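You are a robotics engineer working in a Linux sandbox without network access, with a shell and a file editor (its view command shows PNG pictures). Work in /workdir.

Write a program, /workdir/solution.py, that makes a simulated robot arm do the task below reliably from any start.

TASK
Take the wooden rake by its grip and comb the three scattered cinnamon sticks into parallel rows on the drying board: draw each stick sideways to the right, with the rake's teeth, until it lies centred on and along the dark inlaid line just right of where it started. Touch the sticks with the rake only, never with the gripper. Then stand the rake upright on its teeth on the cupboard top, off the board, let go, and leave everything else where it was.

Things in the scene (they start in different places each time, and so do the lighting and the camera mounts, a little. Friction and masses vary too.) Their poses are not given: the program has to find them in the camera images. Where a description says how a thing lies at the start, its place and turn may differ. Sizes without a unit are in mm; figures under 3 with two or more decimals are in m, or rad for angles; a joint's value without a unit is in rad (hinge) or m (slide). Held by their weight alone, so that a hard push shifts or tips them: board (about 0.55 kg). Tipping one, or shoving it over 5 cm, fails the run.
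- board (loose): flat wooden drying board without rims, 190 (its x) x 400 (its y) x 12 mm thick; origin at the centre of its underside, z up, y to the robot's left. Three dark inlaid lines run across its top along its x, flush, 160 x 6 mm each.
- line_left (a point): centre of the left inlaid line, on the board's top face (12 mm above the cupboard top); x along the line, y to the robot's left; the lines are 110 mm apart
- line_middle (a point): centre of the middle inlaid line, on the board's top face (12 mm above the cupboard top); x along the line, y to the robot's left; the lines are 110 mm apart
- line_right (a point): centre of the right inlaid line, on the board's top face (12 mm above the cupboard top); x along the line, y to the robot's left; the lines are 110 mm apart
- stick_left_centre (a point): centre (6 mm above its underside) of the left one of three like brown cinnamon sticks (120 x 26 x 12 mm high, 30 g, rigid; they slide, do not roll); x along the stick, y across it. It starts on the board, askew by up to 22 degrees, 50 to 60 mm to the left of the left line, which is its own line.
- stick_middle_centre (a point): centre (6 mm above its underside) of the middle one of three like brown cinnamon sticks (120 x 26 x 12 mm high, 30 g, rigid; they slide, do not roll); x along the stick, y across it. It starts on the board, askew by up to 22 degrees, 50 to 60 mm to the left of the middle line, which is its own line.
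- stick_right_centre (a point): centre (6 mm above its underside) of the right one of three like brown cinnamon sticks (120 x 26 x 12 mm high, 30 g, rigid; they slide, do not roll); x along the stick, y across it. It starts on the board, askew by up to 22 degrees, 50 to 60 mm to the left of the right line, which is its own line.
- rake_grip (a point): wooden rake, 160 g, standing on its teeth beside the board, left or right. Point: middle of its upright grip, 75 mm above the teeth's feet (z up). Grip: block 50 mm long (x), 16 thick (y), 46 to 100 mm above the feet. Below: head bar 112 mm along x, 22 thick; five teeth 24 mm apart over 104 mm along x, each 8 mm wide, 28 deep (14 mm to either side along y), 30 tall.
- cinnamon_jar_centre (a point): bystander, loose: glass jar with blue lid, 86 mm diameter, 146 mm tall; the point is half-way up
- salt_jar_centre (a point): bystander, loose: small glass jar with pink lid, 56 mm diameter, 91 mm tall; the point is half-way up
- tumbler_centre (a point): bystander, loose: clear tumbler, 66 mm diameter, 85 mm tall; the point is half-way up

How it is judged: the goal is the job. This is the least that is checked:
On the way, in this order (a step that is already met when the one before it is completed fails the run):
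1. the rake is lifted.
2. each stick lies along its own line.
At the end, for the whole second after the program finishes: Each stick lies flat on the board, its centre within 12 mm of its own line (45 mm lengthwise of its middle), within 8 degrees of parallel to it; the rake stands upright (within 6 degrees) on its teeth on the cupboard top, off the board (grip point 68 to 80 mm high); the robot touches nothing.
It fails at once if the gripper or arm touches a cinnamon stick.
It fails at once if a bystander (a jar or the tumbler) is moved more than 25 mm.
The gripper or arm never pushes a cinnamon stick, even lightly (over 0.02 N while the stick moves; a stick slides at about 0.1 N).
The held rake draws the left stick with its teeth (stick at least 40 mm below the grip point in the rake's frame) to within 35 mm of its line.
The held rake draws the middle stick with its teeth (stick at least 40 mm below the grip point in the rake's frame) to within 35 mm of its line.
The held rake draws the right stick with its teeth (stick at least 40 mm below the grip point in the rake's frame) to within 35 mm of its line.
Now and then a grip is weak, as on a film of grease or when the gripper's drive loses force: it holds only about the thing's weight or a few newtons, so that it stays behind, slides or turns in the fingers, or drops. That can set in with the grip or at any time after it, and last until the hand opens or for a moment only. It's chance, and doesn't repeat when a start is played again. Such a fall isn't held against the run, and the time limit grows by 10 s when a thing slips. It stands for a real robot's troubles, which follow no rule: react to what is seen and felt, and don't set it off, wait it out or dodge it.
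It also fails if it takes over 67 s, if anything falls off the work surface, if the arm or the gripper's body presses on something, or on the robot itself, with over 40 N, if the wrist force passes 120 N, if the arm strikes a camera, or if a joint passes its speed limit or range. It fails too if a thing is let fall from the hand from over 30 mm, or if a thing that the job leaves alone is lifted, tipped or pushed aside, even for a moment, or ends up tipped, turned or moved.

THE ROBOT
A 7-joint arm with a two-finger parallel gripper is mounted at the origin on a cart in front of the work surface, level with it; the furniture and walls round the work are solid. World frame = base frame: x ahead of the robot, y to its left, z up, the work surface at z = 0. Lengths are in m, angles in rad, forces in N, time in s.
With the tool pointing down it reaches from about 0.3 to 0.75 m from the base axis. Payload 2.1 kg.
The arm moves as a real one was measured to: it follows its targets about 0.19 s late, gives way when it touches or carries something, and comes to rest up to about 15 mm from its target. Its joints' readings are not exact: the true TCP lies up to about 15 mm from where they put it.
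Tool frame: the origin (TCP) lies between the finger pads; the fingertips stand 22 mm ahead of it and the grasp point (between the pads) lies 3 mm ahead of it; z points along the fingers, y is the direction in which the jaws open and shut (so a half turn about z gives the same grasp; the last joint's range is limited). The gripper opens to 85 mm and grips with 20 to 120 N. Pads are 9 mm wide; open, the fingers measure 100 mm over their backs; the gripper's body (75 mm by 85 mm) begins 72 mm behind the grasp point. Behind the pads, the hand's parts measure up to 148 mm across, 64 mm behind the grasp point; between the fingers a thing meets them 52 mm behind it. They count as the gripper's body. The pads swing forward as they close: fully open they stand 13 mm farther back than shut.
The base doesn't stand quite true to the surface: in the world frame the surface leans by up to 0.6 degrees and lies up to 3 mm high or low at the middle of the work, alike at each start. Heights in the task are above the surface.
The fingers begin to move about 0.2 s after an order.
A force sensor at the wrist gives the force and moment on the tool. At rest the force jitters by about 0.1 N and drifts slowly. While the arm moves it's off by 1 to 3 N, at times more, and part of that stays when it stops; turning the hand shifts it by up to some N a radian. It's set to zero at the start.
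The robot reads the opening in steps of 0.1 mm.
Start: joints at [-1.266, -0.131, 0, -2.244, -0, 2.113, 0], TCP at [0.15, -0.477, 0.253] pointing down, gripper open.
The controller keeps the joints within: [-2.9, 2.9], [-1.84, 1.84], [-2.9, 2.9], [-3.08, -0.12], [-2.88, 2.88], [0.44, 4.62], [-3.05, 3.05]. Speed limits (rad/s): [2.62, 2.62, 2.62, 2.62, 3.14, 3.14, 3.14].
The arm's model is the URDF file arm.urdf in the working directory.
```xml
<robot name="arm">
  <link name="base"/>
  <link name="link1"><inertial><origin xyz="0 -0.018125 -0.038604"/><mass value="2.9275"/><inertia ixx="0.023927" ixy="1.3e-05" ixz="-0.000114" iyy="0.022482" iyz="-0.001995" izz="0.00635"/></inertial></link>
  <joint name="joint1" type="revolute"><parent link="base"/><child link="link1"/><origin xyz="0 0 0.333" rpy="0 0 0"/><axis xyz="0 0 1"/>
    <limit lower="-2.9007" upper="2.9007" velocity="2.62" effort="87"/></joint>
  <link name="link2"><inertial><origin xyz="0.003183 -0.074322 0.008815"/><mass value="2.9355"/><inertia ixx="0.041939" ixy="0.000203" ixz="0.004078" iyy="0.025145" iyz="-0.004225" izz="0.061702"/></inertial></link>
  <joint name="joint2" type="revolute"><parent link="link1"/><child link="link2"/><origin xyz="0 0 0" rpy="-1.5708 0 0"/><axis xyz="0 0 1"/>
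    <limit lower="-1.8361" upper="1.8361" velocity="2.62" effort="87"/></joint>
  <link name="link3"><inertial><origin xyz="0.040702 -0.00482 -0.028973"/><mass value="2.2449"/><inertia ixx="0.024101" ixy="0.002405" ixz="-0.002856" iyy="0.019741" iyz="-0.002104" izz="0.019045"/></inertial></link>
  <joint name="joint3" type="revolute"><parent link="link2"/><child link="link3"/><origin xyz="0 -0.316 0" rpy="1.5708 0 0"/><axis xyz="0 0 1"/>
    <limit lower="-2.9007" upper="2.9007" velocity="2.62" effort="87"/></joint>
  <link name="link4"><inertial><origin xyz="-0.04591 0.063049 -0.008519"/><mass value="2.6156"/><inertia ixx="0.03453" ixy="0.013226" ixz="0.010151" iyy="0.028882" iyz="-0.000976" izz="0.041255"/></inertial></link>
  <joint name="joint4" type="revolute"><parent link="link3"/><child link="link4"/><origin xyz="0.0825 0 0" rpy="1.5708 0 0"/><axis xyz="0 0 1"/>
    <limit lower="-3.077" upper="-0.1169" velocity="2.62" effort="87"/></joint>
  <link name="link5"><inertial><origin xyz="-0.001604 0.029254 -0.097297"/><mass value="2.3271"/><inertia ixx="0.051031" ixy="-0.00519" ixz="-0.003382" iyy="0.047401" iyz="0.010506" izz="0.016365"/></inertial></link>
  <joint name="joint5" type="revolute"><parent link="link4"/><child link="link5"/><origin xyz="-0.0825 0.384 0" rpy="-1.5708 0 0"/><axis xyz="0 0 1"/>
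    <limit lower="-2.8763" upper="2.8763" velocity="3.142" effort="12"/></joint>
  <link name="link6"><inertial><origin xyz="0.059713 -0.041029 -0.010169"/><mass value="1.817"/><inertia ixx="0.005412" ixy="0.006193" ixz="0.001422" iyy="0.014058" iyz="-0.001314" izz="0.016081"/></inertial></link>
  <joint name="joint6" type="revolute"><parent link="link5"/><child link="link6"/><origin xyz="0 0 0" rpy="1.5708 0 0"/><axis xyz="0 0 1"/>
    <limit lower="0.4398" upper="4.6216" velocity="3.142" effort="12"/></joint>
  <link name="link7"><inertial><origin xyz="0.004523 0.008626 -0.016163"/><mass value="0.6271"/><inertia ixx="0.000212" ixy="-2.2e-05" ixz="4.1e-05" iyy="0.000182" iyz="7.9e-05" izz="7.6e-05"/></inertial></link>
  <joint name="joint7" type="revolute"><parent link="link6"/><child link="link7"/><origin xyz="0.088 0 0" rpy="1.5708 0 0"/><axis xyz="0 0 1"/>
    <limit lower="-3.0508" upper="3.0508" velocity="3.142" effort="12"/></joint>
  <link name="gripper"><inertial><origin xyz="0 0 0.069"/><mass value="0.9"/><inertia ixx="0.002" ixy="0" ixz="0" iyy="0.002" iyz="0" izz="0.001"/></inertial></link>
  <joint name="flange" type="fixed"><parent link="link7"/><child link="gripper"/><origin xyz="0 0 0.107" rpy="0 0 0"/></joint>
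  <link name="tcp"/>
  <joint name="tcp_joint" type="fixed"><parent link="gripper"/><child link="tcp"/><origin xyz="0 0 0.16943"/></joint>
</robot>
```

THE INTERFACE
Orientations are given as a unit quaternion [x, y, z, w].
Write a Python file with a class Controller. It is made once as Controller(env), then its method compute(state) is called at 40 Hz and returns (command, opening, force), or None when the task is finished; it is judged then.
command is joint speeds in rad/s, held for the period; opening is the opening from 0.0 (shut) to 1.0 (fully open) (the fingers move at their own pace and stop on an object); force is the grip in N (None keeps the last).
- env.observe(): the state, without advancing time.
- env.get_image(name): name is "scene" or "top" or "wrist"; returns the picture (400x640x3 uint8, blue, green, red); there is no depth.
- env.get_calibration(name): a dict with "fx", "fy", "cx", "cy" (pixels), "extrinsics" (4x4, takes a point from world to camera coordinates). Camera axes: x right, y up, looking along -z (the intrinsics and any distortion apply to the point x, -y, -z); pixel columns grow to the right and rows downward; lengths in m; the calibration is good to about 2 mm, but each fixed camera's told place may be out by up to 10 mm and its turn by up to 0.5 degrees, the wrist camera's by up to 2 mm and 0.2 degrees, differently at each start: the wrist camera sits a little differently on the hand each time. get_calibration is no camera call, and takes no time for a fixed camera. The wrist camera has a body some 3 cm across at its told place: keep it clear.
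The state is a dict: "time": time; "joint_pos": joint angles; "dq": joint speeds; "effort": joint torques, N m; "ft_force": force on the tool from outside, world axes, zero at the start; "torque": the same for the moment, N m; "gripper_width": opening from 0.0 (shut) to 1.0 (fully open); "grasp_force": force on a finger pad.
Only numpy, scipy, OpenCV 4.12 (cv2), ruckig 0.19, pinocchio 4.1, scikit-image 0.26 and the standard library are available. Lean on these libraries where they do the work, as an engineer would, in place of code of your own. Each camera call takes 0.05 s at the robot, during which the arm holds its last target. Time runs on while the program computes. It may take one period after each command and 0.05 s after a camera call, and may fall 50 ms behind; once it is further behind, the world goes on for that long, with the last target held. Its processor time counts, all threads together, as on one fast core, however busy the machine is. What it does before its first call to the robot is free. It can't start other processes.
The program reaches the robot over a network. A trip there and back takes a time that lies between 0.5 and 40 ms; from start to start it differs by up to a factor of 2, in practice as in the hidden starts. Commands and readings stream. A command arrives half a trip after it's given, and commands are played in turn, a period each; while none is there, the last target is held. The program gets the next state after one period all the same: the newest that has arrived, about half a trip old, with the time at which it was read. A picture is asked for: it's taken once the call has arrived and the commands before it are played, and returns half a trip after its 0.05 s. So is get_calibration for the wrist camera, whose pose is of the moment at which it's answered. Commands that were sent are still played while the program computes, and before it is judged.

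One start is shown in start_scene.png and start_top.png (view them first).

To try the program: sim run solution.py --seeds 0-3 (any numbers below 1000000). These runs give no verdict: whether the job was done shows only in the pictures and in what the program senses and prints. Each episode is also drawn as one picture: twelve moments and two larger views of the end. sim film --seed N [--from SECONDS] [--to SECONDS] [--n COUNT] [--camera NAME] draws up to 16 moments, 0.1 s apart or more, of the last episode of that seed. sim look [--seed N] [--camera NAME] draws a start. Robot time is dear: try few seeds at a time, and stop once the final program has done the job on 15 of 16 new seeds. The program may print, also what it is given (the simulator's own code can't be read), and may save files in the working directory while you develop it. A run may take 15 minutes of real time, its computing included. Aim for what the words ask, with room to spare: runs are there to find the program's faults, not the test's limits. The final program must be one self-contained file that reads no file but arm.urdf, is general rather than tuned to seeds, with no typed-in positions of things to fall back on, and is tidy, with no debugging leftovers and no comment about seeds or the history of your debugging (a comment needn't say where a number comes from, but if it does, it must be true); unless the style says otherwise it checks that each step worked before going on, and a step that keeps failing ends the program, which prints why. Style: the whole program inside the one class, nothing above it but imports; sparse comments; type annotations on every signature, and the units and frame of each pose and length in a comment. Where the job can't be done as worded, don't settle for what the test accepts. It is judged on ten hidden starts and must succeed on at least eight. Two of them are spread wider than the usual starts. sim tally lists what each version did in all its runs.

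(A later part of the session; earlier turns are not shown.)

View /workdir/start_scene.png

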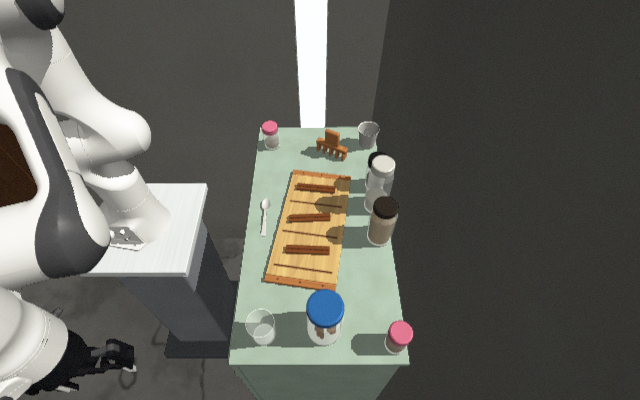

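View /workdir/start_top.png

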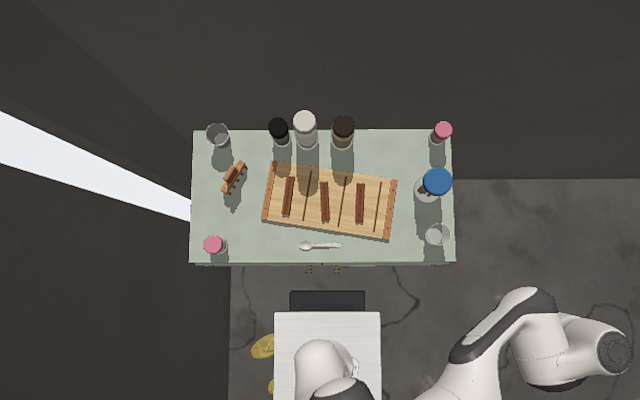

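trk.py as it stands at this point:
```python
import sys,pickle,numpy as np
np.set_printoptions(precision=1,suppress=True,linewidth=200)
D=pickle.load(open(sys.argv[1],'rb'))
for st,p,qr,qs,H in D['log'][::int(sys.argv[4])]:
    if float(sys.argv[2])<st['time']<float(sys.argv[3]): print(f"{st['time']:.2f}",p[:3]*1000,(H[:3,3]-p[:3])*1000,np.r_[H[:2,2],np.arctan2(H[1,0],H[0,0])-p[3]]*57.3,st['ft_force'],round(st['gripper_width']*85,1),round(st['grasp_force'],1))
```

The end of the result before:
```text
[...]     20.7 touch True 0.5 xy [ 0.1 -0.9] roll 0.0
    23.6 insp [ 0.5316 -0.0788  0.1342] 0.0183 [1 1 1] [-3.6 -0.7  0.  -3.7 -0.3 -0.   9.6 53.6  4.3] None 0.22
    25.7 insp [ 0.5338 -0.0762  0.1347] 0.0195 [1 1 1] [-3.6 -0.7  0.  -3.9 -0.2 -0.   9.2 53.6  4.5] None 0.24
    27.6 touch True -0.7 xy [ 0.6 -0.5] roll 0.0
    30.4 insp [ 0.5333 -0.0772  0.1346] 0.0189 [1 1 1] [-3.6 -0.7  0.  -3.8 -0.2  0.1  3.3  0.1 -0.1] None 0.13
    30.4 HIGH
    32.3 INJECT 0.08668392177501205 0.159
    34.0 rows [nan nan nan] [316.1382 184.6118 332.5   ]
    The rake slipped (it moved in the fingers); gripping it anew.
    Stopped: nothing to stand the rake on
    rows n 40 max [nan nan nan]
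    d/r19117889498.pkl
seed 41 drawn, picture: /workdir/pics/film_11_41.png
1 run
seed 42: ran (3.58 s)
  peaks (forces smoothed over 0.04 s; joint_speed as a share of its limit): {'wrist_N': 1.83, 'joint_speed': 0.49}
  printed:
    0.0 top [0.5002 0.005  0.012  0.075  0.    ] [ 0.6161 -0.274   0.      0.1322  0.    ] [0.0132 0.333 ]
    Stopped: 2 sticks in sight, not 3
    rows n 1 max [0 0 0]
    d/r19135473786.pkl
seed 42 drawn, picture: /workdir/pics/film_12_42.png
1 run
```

```bash
cd /workdir; sim film --seed 15 --from 8.6 --to 17 --n 12 --camera wrist; cat > seg.py <<'E'
import pickle,cv2,numpy as np,sys
o=[]
for f,t in (('d/r19135473786.pkl',2),('d/r19117889498.pkl',2),('d/r19117889498.pkl',19),('d/r18919436070.pkl',2),('d/r18919436070.pkl',30.4),('d/r18227152197.pkl',33.6)):
    D=pickle.load(open(f,'rb')); W=[s for s in D['shots'] if s[0]=='wrist']
    im=min(W,key=lambda s:abs(s[2]['time']-t))[1][40:340]
    l=np.log(cv2.GaussianBlur(im.astype(np.float32),(0,0),.6)+2); o.append(np.hstack([im]+[cv2.applyColorMap(np.clip(x,0,255).astype(np.uint8),cv2.COLORMAP_TURBO) for x in ((l[...,2]-l[...,0])*255,(l[...,2]-l[...,1])*255/.6)]))
cv2.imwrite('m.png',np.vstack(o))
E
python seg.py
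```

View /workdir/m.png

View /workdir/pics/film_11_41.png

```text
picture: /workdir/pics/part_0_15.png
```

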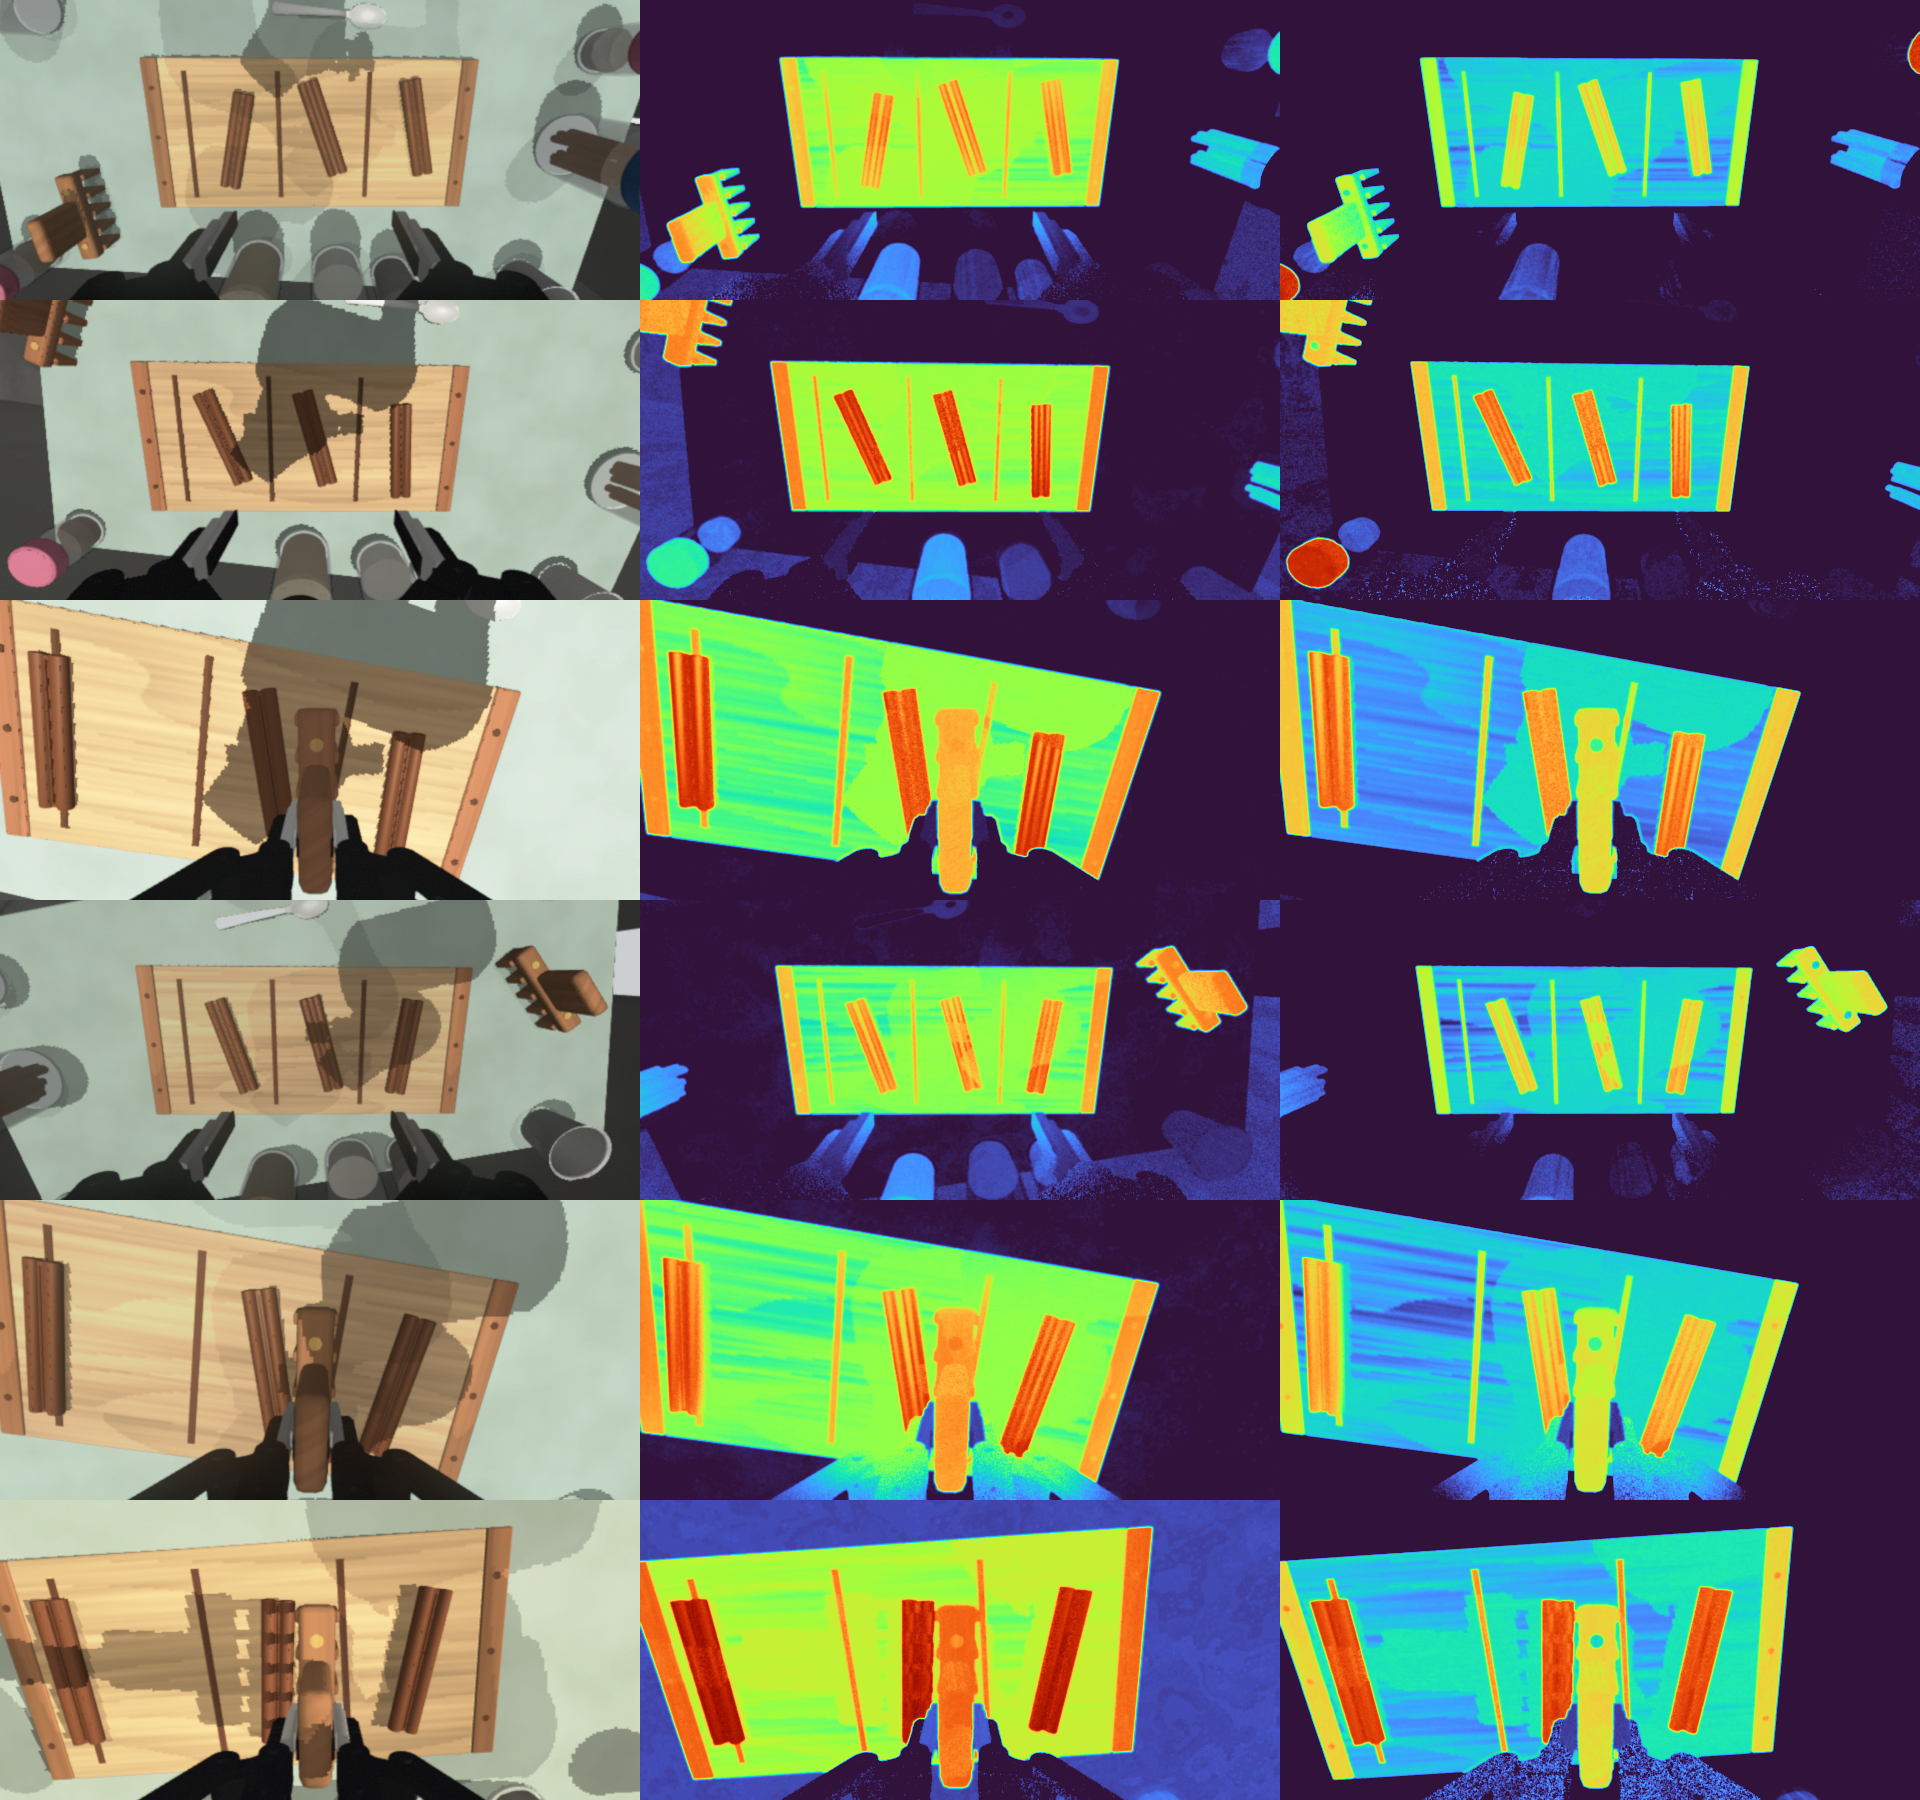

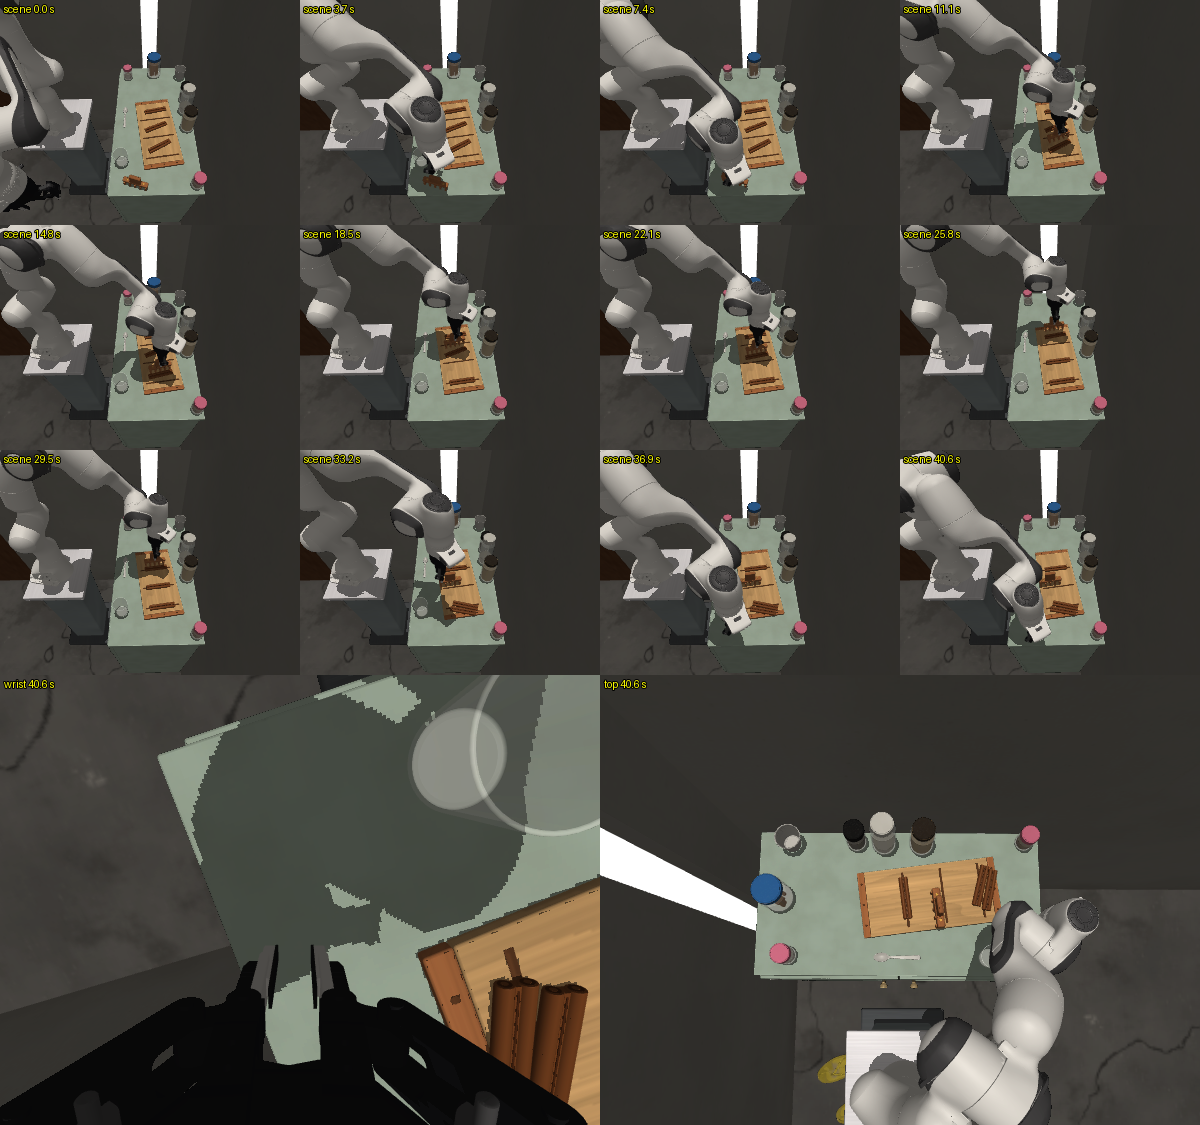

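View /workdir/pics/part_0_15.png

```bash
cd /workdir; python trk.py d/r18919436070.pkl 8.6 26 10; python - <<'E'
import pickle,cv2,numpy as np
o=[]
D=pickle.load(open('d/r18919436070.pkl','rb')); W=[s for s in D['shots'] if s[0]=='wrist']
for t in [6.2,11.5,13,14.8,16.8,21.2,23.5,25,27.9]:
    im=min(W,key=lambda s:abs(s[2]['time']-t))[1][110:360,280:350]; o.append(cv2.resize(im,None,fx=3,fy=3))
cv2.imwrite('m.png',np.hstack(o))
E
```

View /workdir/m.png

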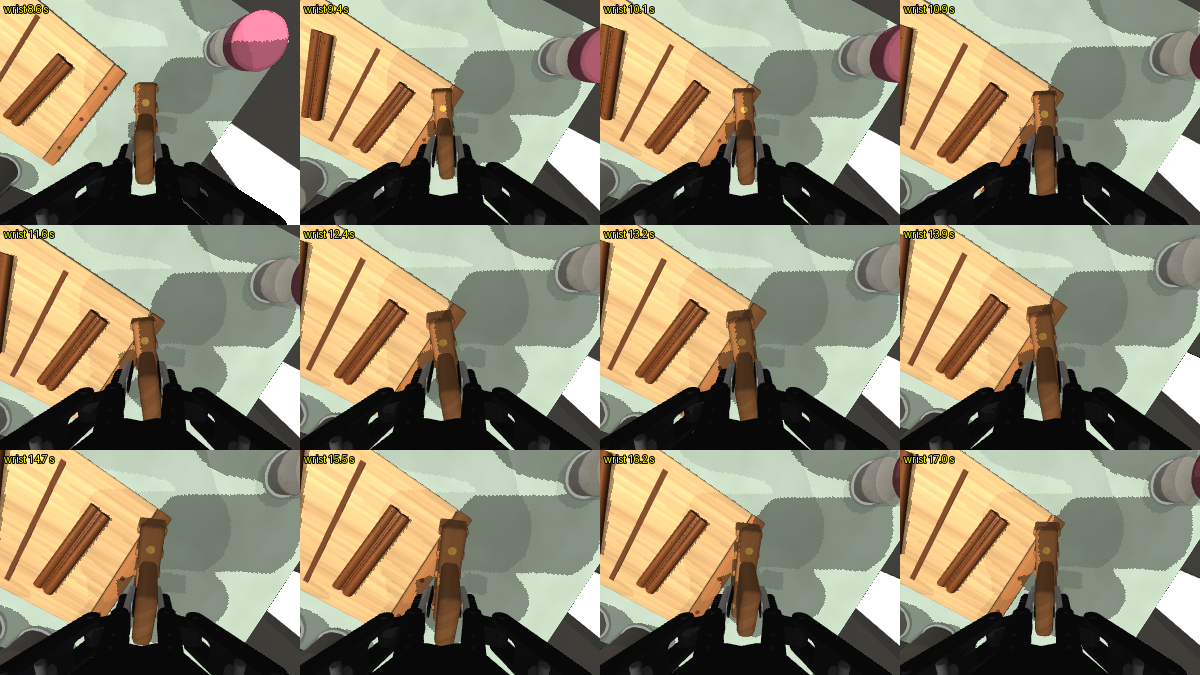

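```text
8.73 [505.2 274.7  41.8] [-0.6  8.1  0.9] [ 0. -0.  1.] [-0.8 -0.5 -1.1] 14.1 78.0
8.98 [506.4 239.7  41.8] [-1.7 17.1  1.3] [0.  0.  1.9] [-1.4 -0.1 -1.3] 14.1 78.0
9.32 [506.5 236.2  41.8] [-0.1 -7.7  1.3] [-0.  -0.  -0.7] [-1.1 -1.2 -0.4] 16.9 78.0
9.57 [506.5 236.2  41.8] [-1.3  5.   1.8] [-0.2 -0.1  0.5] [-1.5 -0.2 -0.4] 16.9 78.0
9.82 [506.5 236.2  37.7] [-1.   5.4  5.5] [-0.2 -0.1  0.6] [-1.6 -0.4  1.8] 16.9 78.0
10.07 [506.5 236.2  27.8] [-0.3  4.   7.6] [-0.1 -0.   0.4] [-1.   0.1  1.1] 16.9 78.0
10.32 [506.5 236.2  17.8] [0.7 2.5 5.8] [ 0.  -0.   0.2] [-1.5 -0.3  0.5] 16.9 78.0
10.57 [506.5 236.2   7.8] [0.6 1.6 4.9] [0.1 0.  0.1] [-1.2  0.   0.6] 16.9 78.0
10.82 [506.5 236.2   8.6] [0.5 1.6 1.8] [-0.  -0.   0.1] [-1.9 -0.4  2.8] 16.9 78.0
11.07 [506.5 236.2  10. ] [0.  1.3 0.2] [ 0.  -0.   0.1] [-2.2 -0.   4.6] 16.9 2.4
11.32 [506.5 236.2  10. ] [-0.7  0.8 -0.3] [0.1 0.  0.1] [-1.  -0.6  0.6] 24.8 0.0
11.65 [508.4 236.9   9.5] [-3.5 -0.8 -0.8] [0.2 0.1 0.1] [-1.5  0.2  2.7] 25.0 1.4
11.90 [517.2 240.2   7.6] [-4.6 -1.3 -0.5] [-0. -0.  0.] [-1.6 -0.4  1.1] 25.0 0.1
12.15 [517.4 240.3   7.5] [-0.6 -0.1 -3.8] [ 0.  -0.  -0.1] [-1.9 -0.6  0.5] 25.0 0.1
12.40 [517.4 240.3   7.5] [-0.5 -0.2 -3.8] [ 0.  -0.  -0.1] [-1.9 -0.4  0.6] 25.0 0.1
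12.65 [517.4 240.3   7.5] [-0.2  0.  -3.5] [-0.  -0.  -0.1] [-1.7 -0.6  0.4] 25.0 0.1
12.90 [517.4 240.3   7.5] [ 0.5 -0.3 -1.8] [-0.1 -0.  -0.1] [-1.2 -0.7 -1. ] 17.1 76.4
13.23 [517.4 240.3   7.5] [-0.2 -0.6 -2. ] [ 0.1  0.  -0.1] [-1.  -0.6 -1. ] 17.1 76.4
13.48 [517.4 240.3   7.5] [ 0.5 -0.3 -0.6] [-0.1 -0.  -0.1] [-1.2 -0.2  0.1] 25.0 0.0
13.82 [525.5 241.7   3.9] [-6.3 -1.3  3.4] [-0.1 -0.  -0.1] [-1.8 -0.6  0.6] 25.0 0.0
14.07 [537.9 243.8  -1.6] [-4.2 -1.4  4.8] [ 0.   0.  -0.1] [-1.  -0.1  0.5] 25.0 0.1
14.32 [538.5 243.9  -1.9] [ 0.7 -0.5  1.8] [ 0.   0.  -0.1] [-1.5 -0.6  0.7] 25.0 0.2
14.57 [538.5 243.9  -1.9] [ 0.7 -0.5  1.8] [ 0.   0.  -0.1] [-2.9 -0.3  5.8] 20.5 23.9
14.90 [538.5 243.9  -1.9] [ 1.1 -0.3  2.4] [-0.  -0.  -0.1] [-1.  -0.4  1.7] 16.9 76.7
15.15 [538.5 243.9  -1.9] [ 0.5 -0.5  1.6] [ 0.   0.  -0.1] [-1.2 -0.1  0.5] 24.8 0.1
15.48 [537.7 244.1  -0. ] [ 0.5 -1.1 -1.6] [ 0.2  0.1 -0.1] [-1.2 -0.2  0.7] 25.0 0.2
15.73 [532.5 245.9  13.6] [  3.4  -1.1 -10.5] [0.  0.  0.1] [-1.1 -0.6 -0.9] 25.0 0.1
15.98 [530.9 246.4  17.5] [ 0.2  0.5 -2.8] [-0.  -0.   0.2] [-1.5 -0.5  0.8] 25.0 0.1
16.23 [530.9 246.4  17.5] [ 0.2  0.5 -1.9] [-0.  -0.   0.2] [-1.2 -0.2 -0. ] 25.0 0.1
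16.48 [530.9 246.4  17.5] [ 0.4  0.6 -1.6] [-0.1 -0.   0.2] [-1.5 -0.5  0.1] 25.0 0.0
16.73 [530.9 246.4  17.5] [ 0.7  0.5 -0.8] [-0.1 -0.   0.2] [-1.1 -0.5 -0.6] 14.1 77.6
17.07 [530.9 246.4  26.5] [ 0.2  0.3 -8.6] [-0.  -0.   0.2] [-1.  -0.3 -1.9] 14.1 77.6
17.48 [530.9 246.4  44. ] [-0.5 -0.   4.1] [-0.1 -0.   0.1] [-1.5 -0.9 -0.4] 14.1 77.6
17.73 [530.9 245.1  44.7] [-1.5  0.8  2.6] [0.1 0.  0.2] [-1.2 -0.4 -1.1] 14.1 77.6
18.07 [529.6 222.5  44.7] [-0.1  8.7 -1. ] [0.2 0.1 0.9] [-1.4  0.1 -0.9] 14.1 77.6
18.40 [527.6 187.5  44.7] [ 0.5  7.3 -1.5] [0.1 0.1 0.6] [-0.9 -1.1 -1.7] 14.1 77.6
18.65 [525.6 152.5  44.7] [ 0.9 19.  -0.7] [0.1 0.  1.8] [-1.2  0.5 -1.2] 14.1 77.6
18.98 [523.6 117.5  44.7] [ 1.4 14.5 -0.7] [0.1 0.  1.2] [-1.6 -1.3 -1. ] 14.1 77.6
19.32 [521.6  82.5  44.7] [ 1.5 12.6 -0.6] [0.  0.  0.9] [-1.5 -0.5 -1.1] 14.1 77.7
19.57 [519.6  47.5  44.7] [ 2.  22.9 -0.3] [0.  0.  1.9] [-1.8  0.7 -1.5] 14.1 77.7
19.90 [517.6  12.5  44.7] [ 1.9 17.6 -0.3] [0.1 0.  1.6] [-1.3  0.2 -1.4] 14.1 77.7
20.23 [515.9 -18.6  44.7] [ 1.3 10.8 -0.2] [0.1 0.  1. ] [-0.7 -1.4 -1. ] 14.1 77.8
20.48 [515.5 -25.6  44.7] [ 1.1  6.8 -0.2] [ 0.1 -0.   0.6] [-0.7 -0.5 -1.1] 14.1 77.8
20.82 [515.5 -25.6  44.7] [ 1.   6.3 -0.2] [ 0.1 -0.   0.6] [-0.7 -0.3 -0.9] 14.1 77.8
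21.29 [515.  -24.9  44.8] [ 0.9  2.2 -0.4] [ 0.1 -0.   0.1] [-0.8 -0.2 -1.1] 14.1 77.8
21.62 [511.1 -19.2  45.1] [ 0.   1.7 -0.1] [-0.1  0.   0.3] [-1.  0. -1.] 14.1 77.8
21.88 [511.1 -19.2  45.1] [-0.9  0.9  0.5] [-0.1  0.   0.2] [-1.2  0.1 -1.1] 14.1 77.8
22.21 [511.1 -19.2  38.6] [-0.5  0.4  6. ] [-0.1  0.   0.2] [-1.2 -0.6 -0.6] 14.1 77.8
22.46 [511.1 -19.2  23.9] [0.6 0.4 8.2] [-0.1  0.   0.2] [-0.8  0.2 -0.6] 14.1 77.8
22.71 [511.1 -19.2  22.8] [3.  0.3 3.6] [-0.4  0.   0.2] [-1.4 -0.3  0.9] 14.1 78.2
22.96 [511.1 -19.2  26. ] [2.6 0.3 0.4] [-0.4  0.   0.2] [-0.8 -0.2  1.2] 14.1 78.1
23.21 [511.1 -19.2  26. ] [2.6 0.3 0.4] [-0.4  0.   0.2] [-1.  -0.1  0.1] 15.7 17.1
23.54 [511.  -19.1  26. ] [-0.   0.3 -0.6] [-0.   0.   0.2] [-1.3 -0.2  0.2] 25.0 0.0
23.79 [504.1 -17.4  17.8] [ 3.2 -1.4  4.7] [ 0.3 -0.   0. ] [-0.9  0.1  0.8] 25.0 0.0
24.04 [501.9 -16.8  15.1] [-3.7 -1.6 -1.9] [ 0.4 -0.  -0.2] [-1.5 -0.1 -0.2] 25.0 0.0
24.29 [501.9 -16.8  15.1] [-2.7 -1.6 -1.4] [ 0.3 -0.  -0.2] [-1.3  0.   0.3] 25.0 0.0
24.54 [501.9 -16.8  15.1] [-1.8 -1.1 -0.8] [ 0.2 -0.  -0.1] [-1.3 -0.1  0.3] 25.0 0.0
24.79 [501.9 -16.8  15.1] [-1.6 -0.7 -0.7] [ 0.2 -0.  -0.1] [-1.2  0.1  0.2] 16.6 0.0
25.12 [501.9 -16.8  16.2] [-0.9 -0.7 -1.3] [ 0.1 -0.  -0.1] [-1.  -0.1 -1.3] 14.1 77.6
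25.46 [501.9 -17.1  17.9] [ 0.7 -0.2 -0.9] [-0.1  0.  -0. ] [-1.1 -0.2 -1.1] 14.1 77.6
25.71 [501.2 -26.2  17.9] [ 1.3  7.3 -0.9] [-0.1  0.   0.8] [-1.1  0.1 -1.2] 14.1 77.6
25.96 [500.1 -41.2  17.9] [ 1.7  8.9 -0.9] [-0.1  0.   0.8] [-1.2  0.3 -1.4] 14.1 77.6
```

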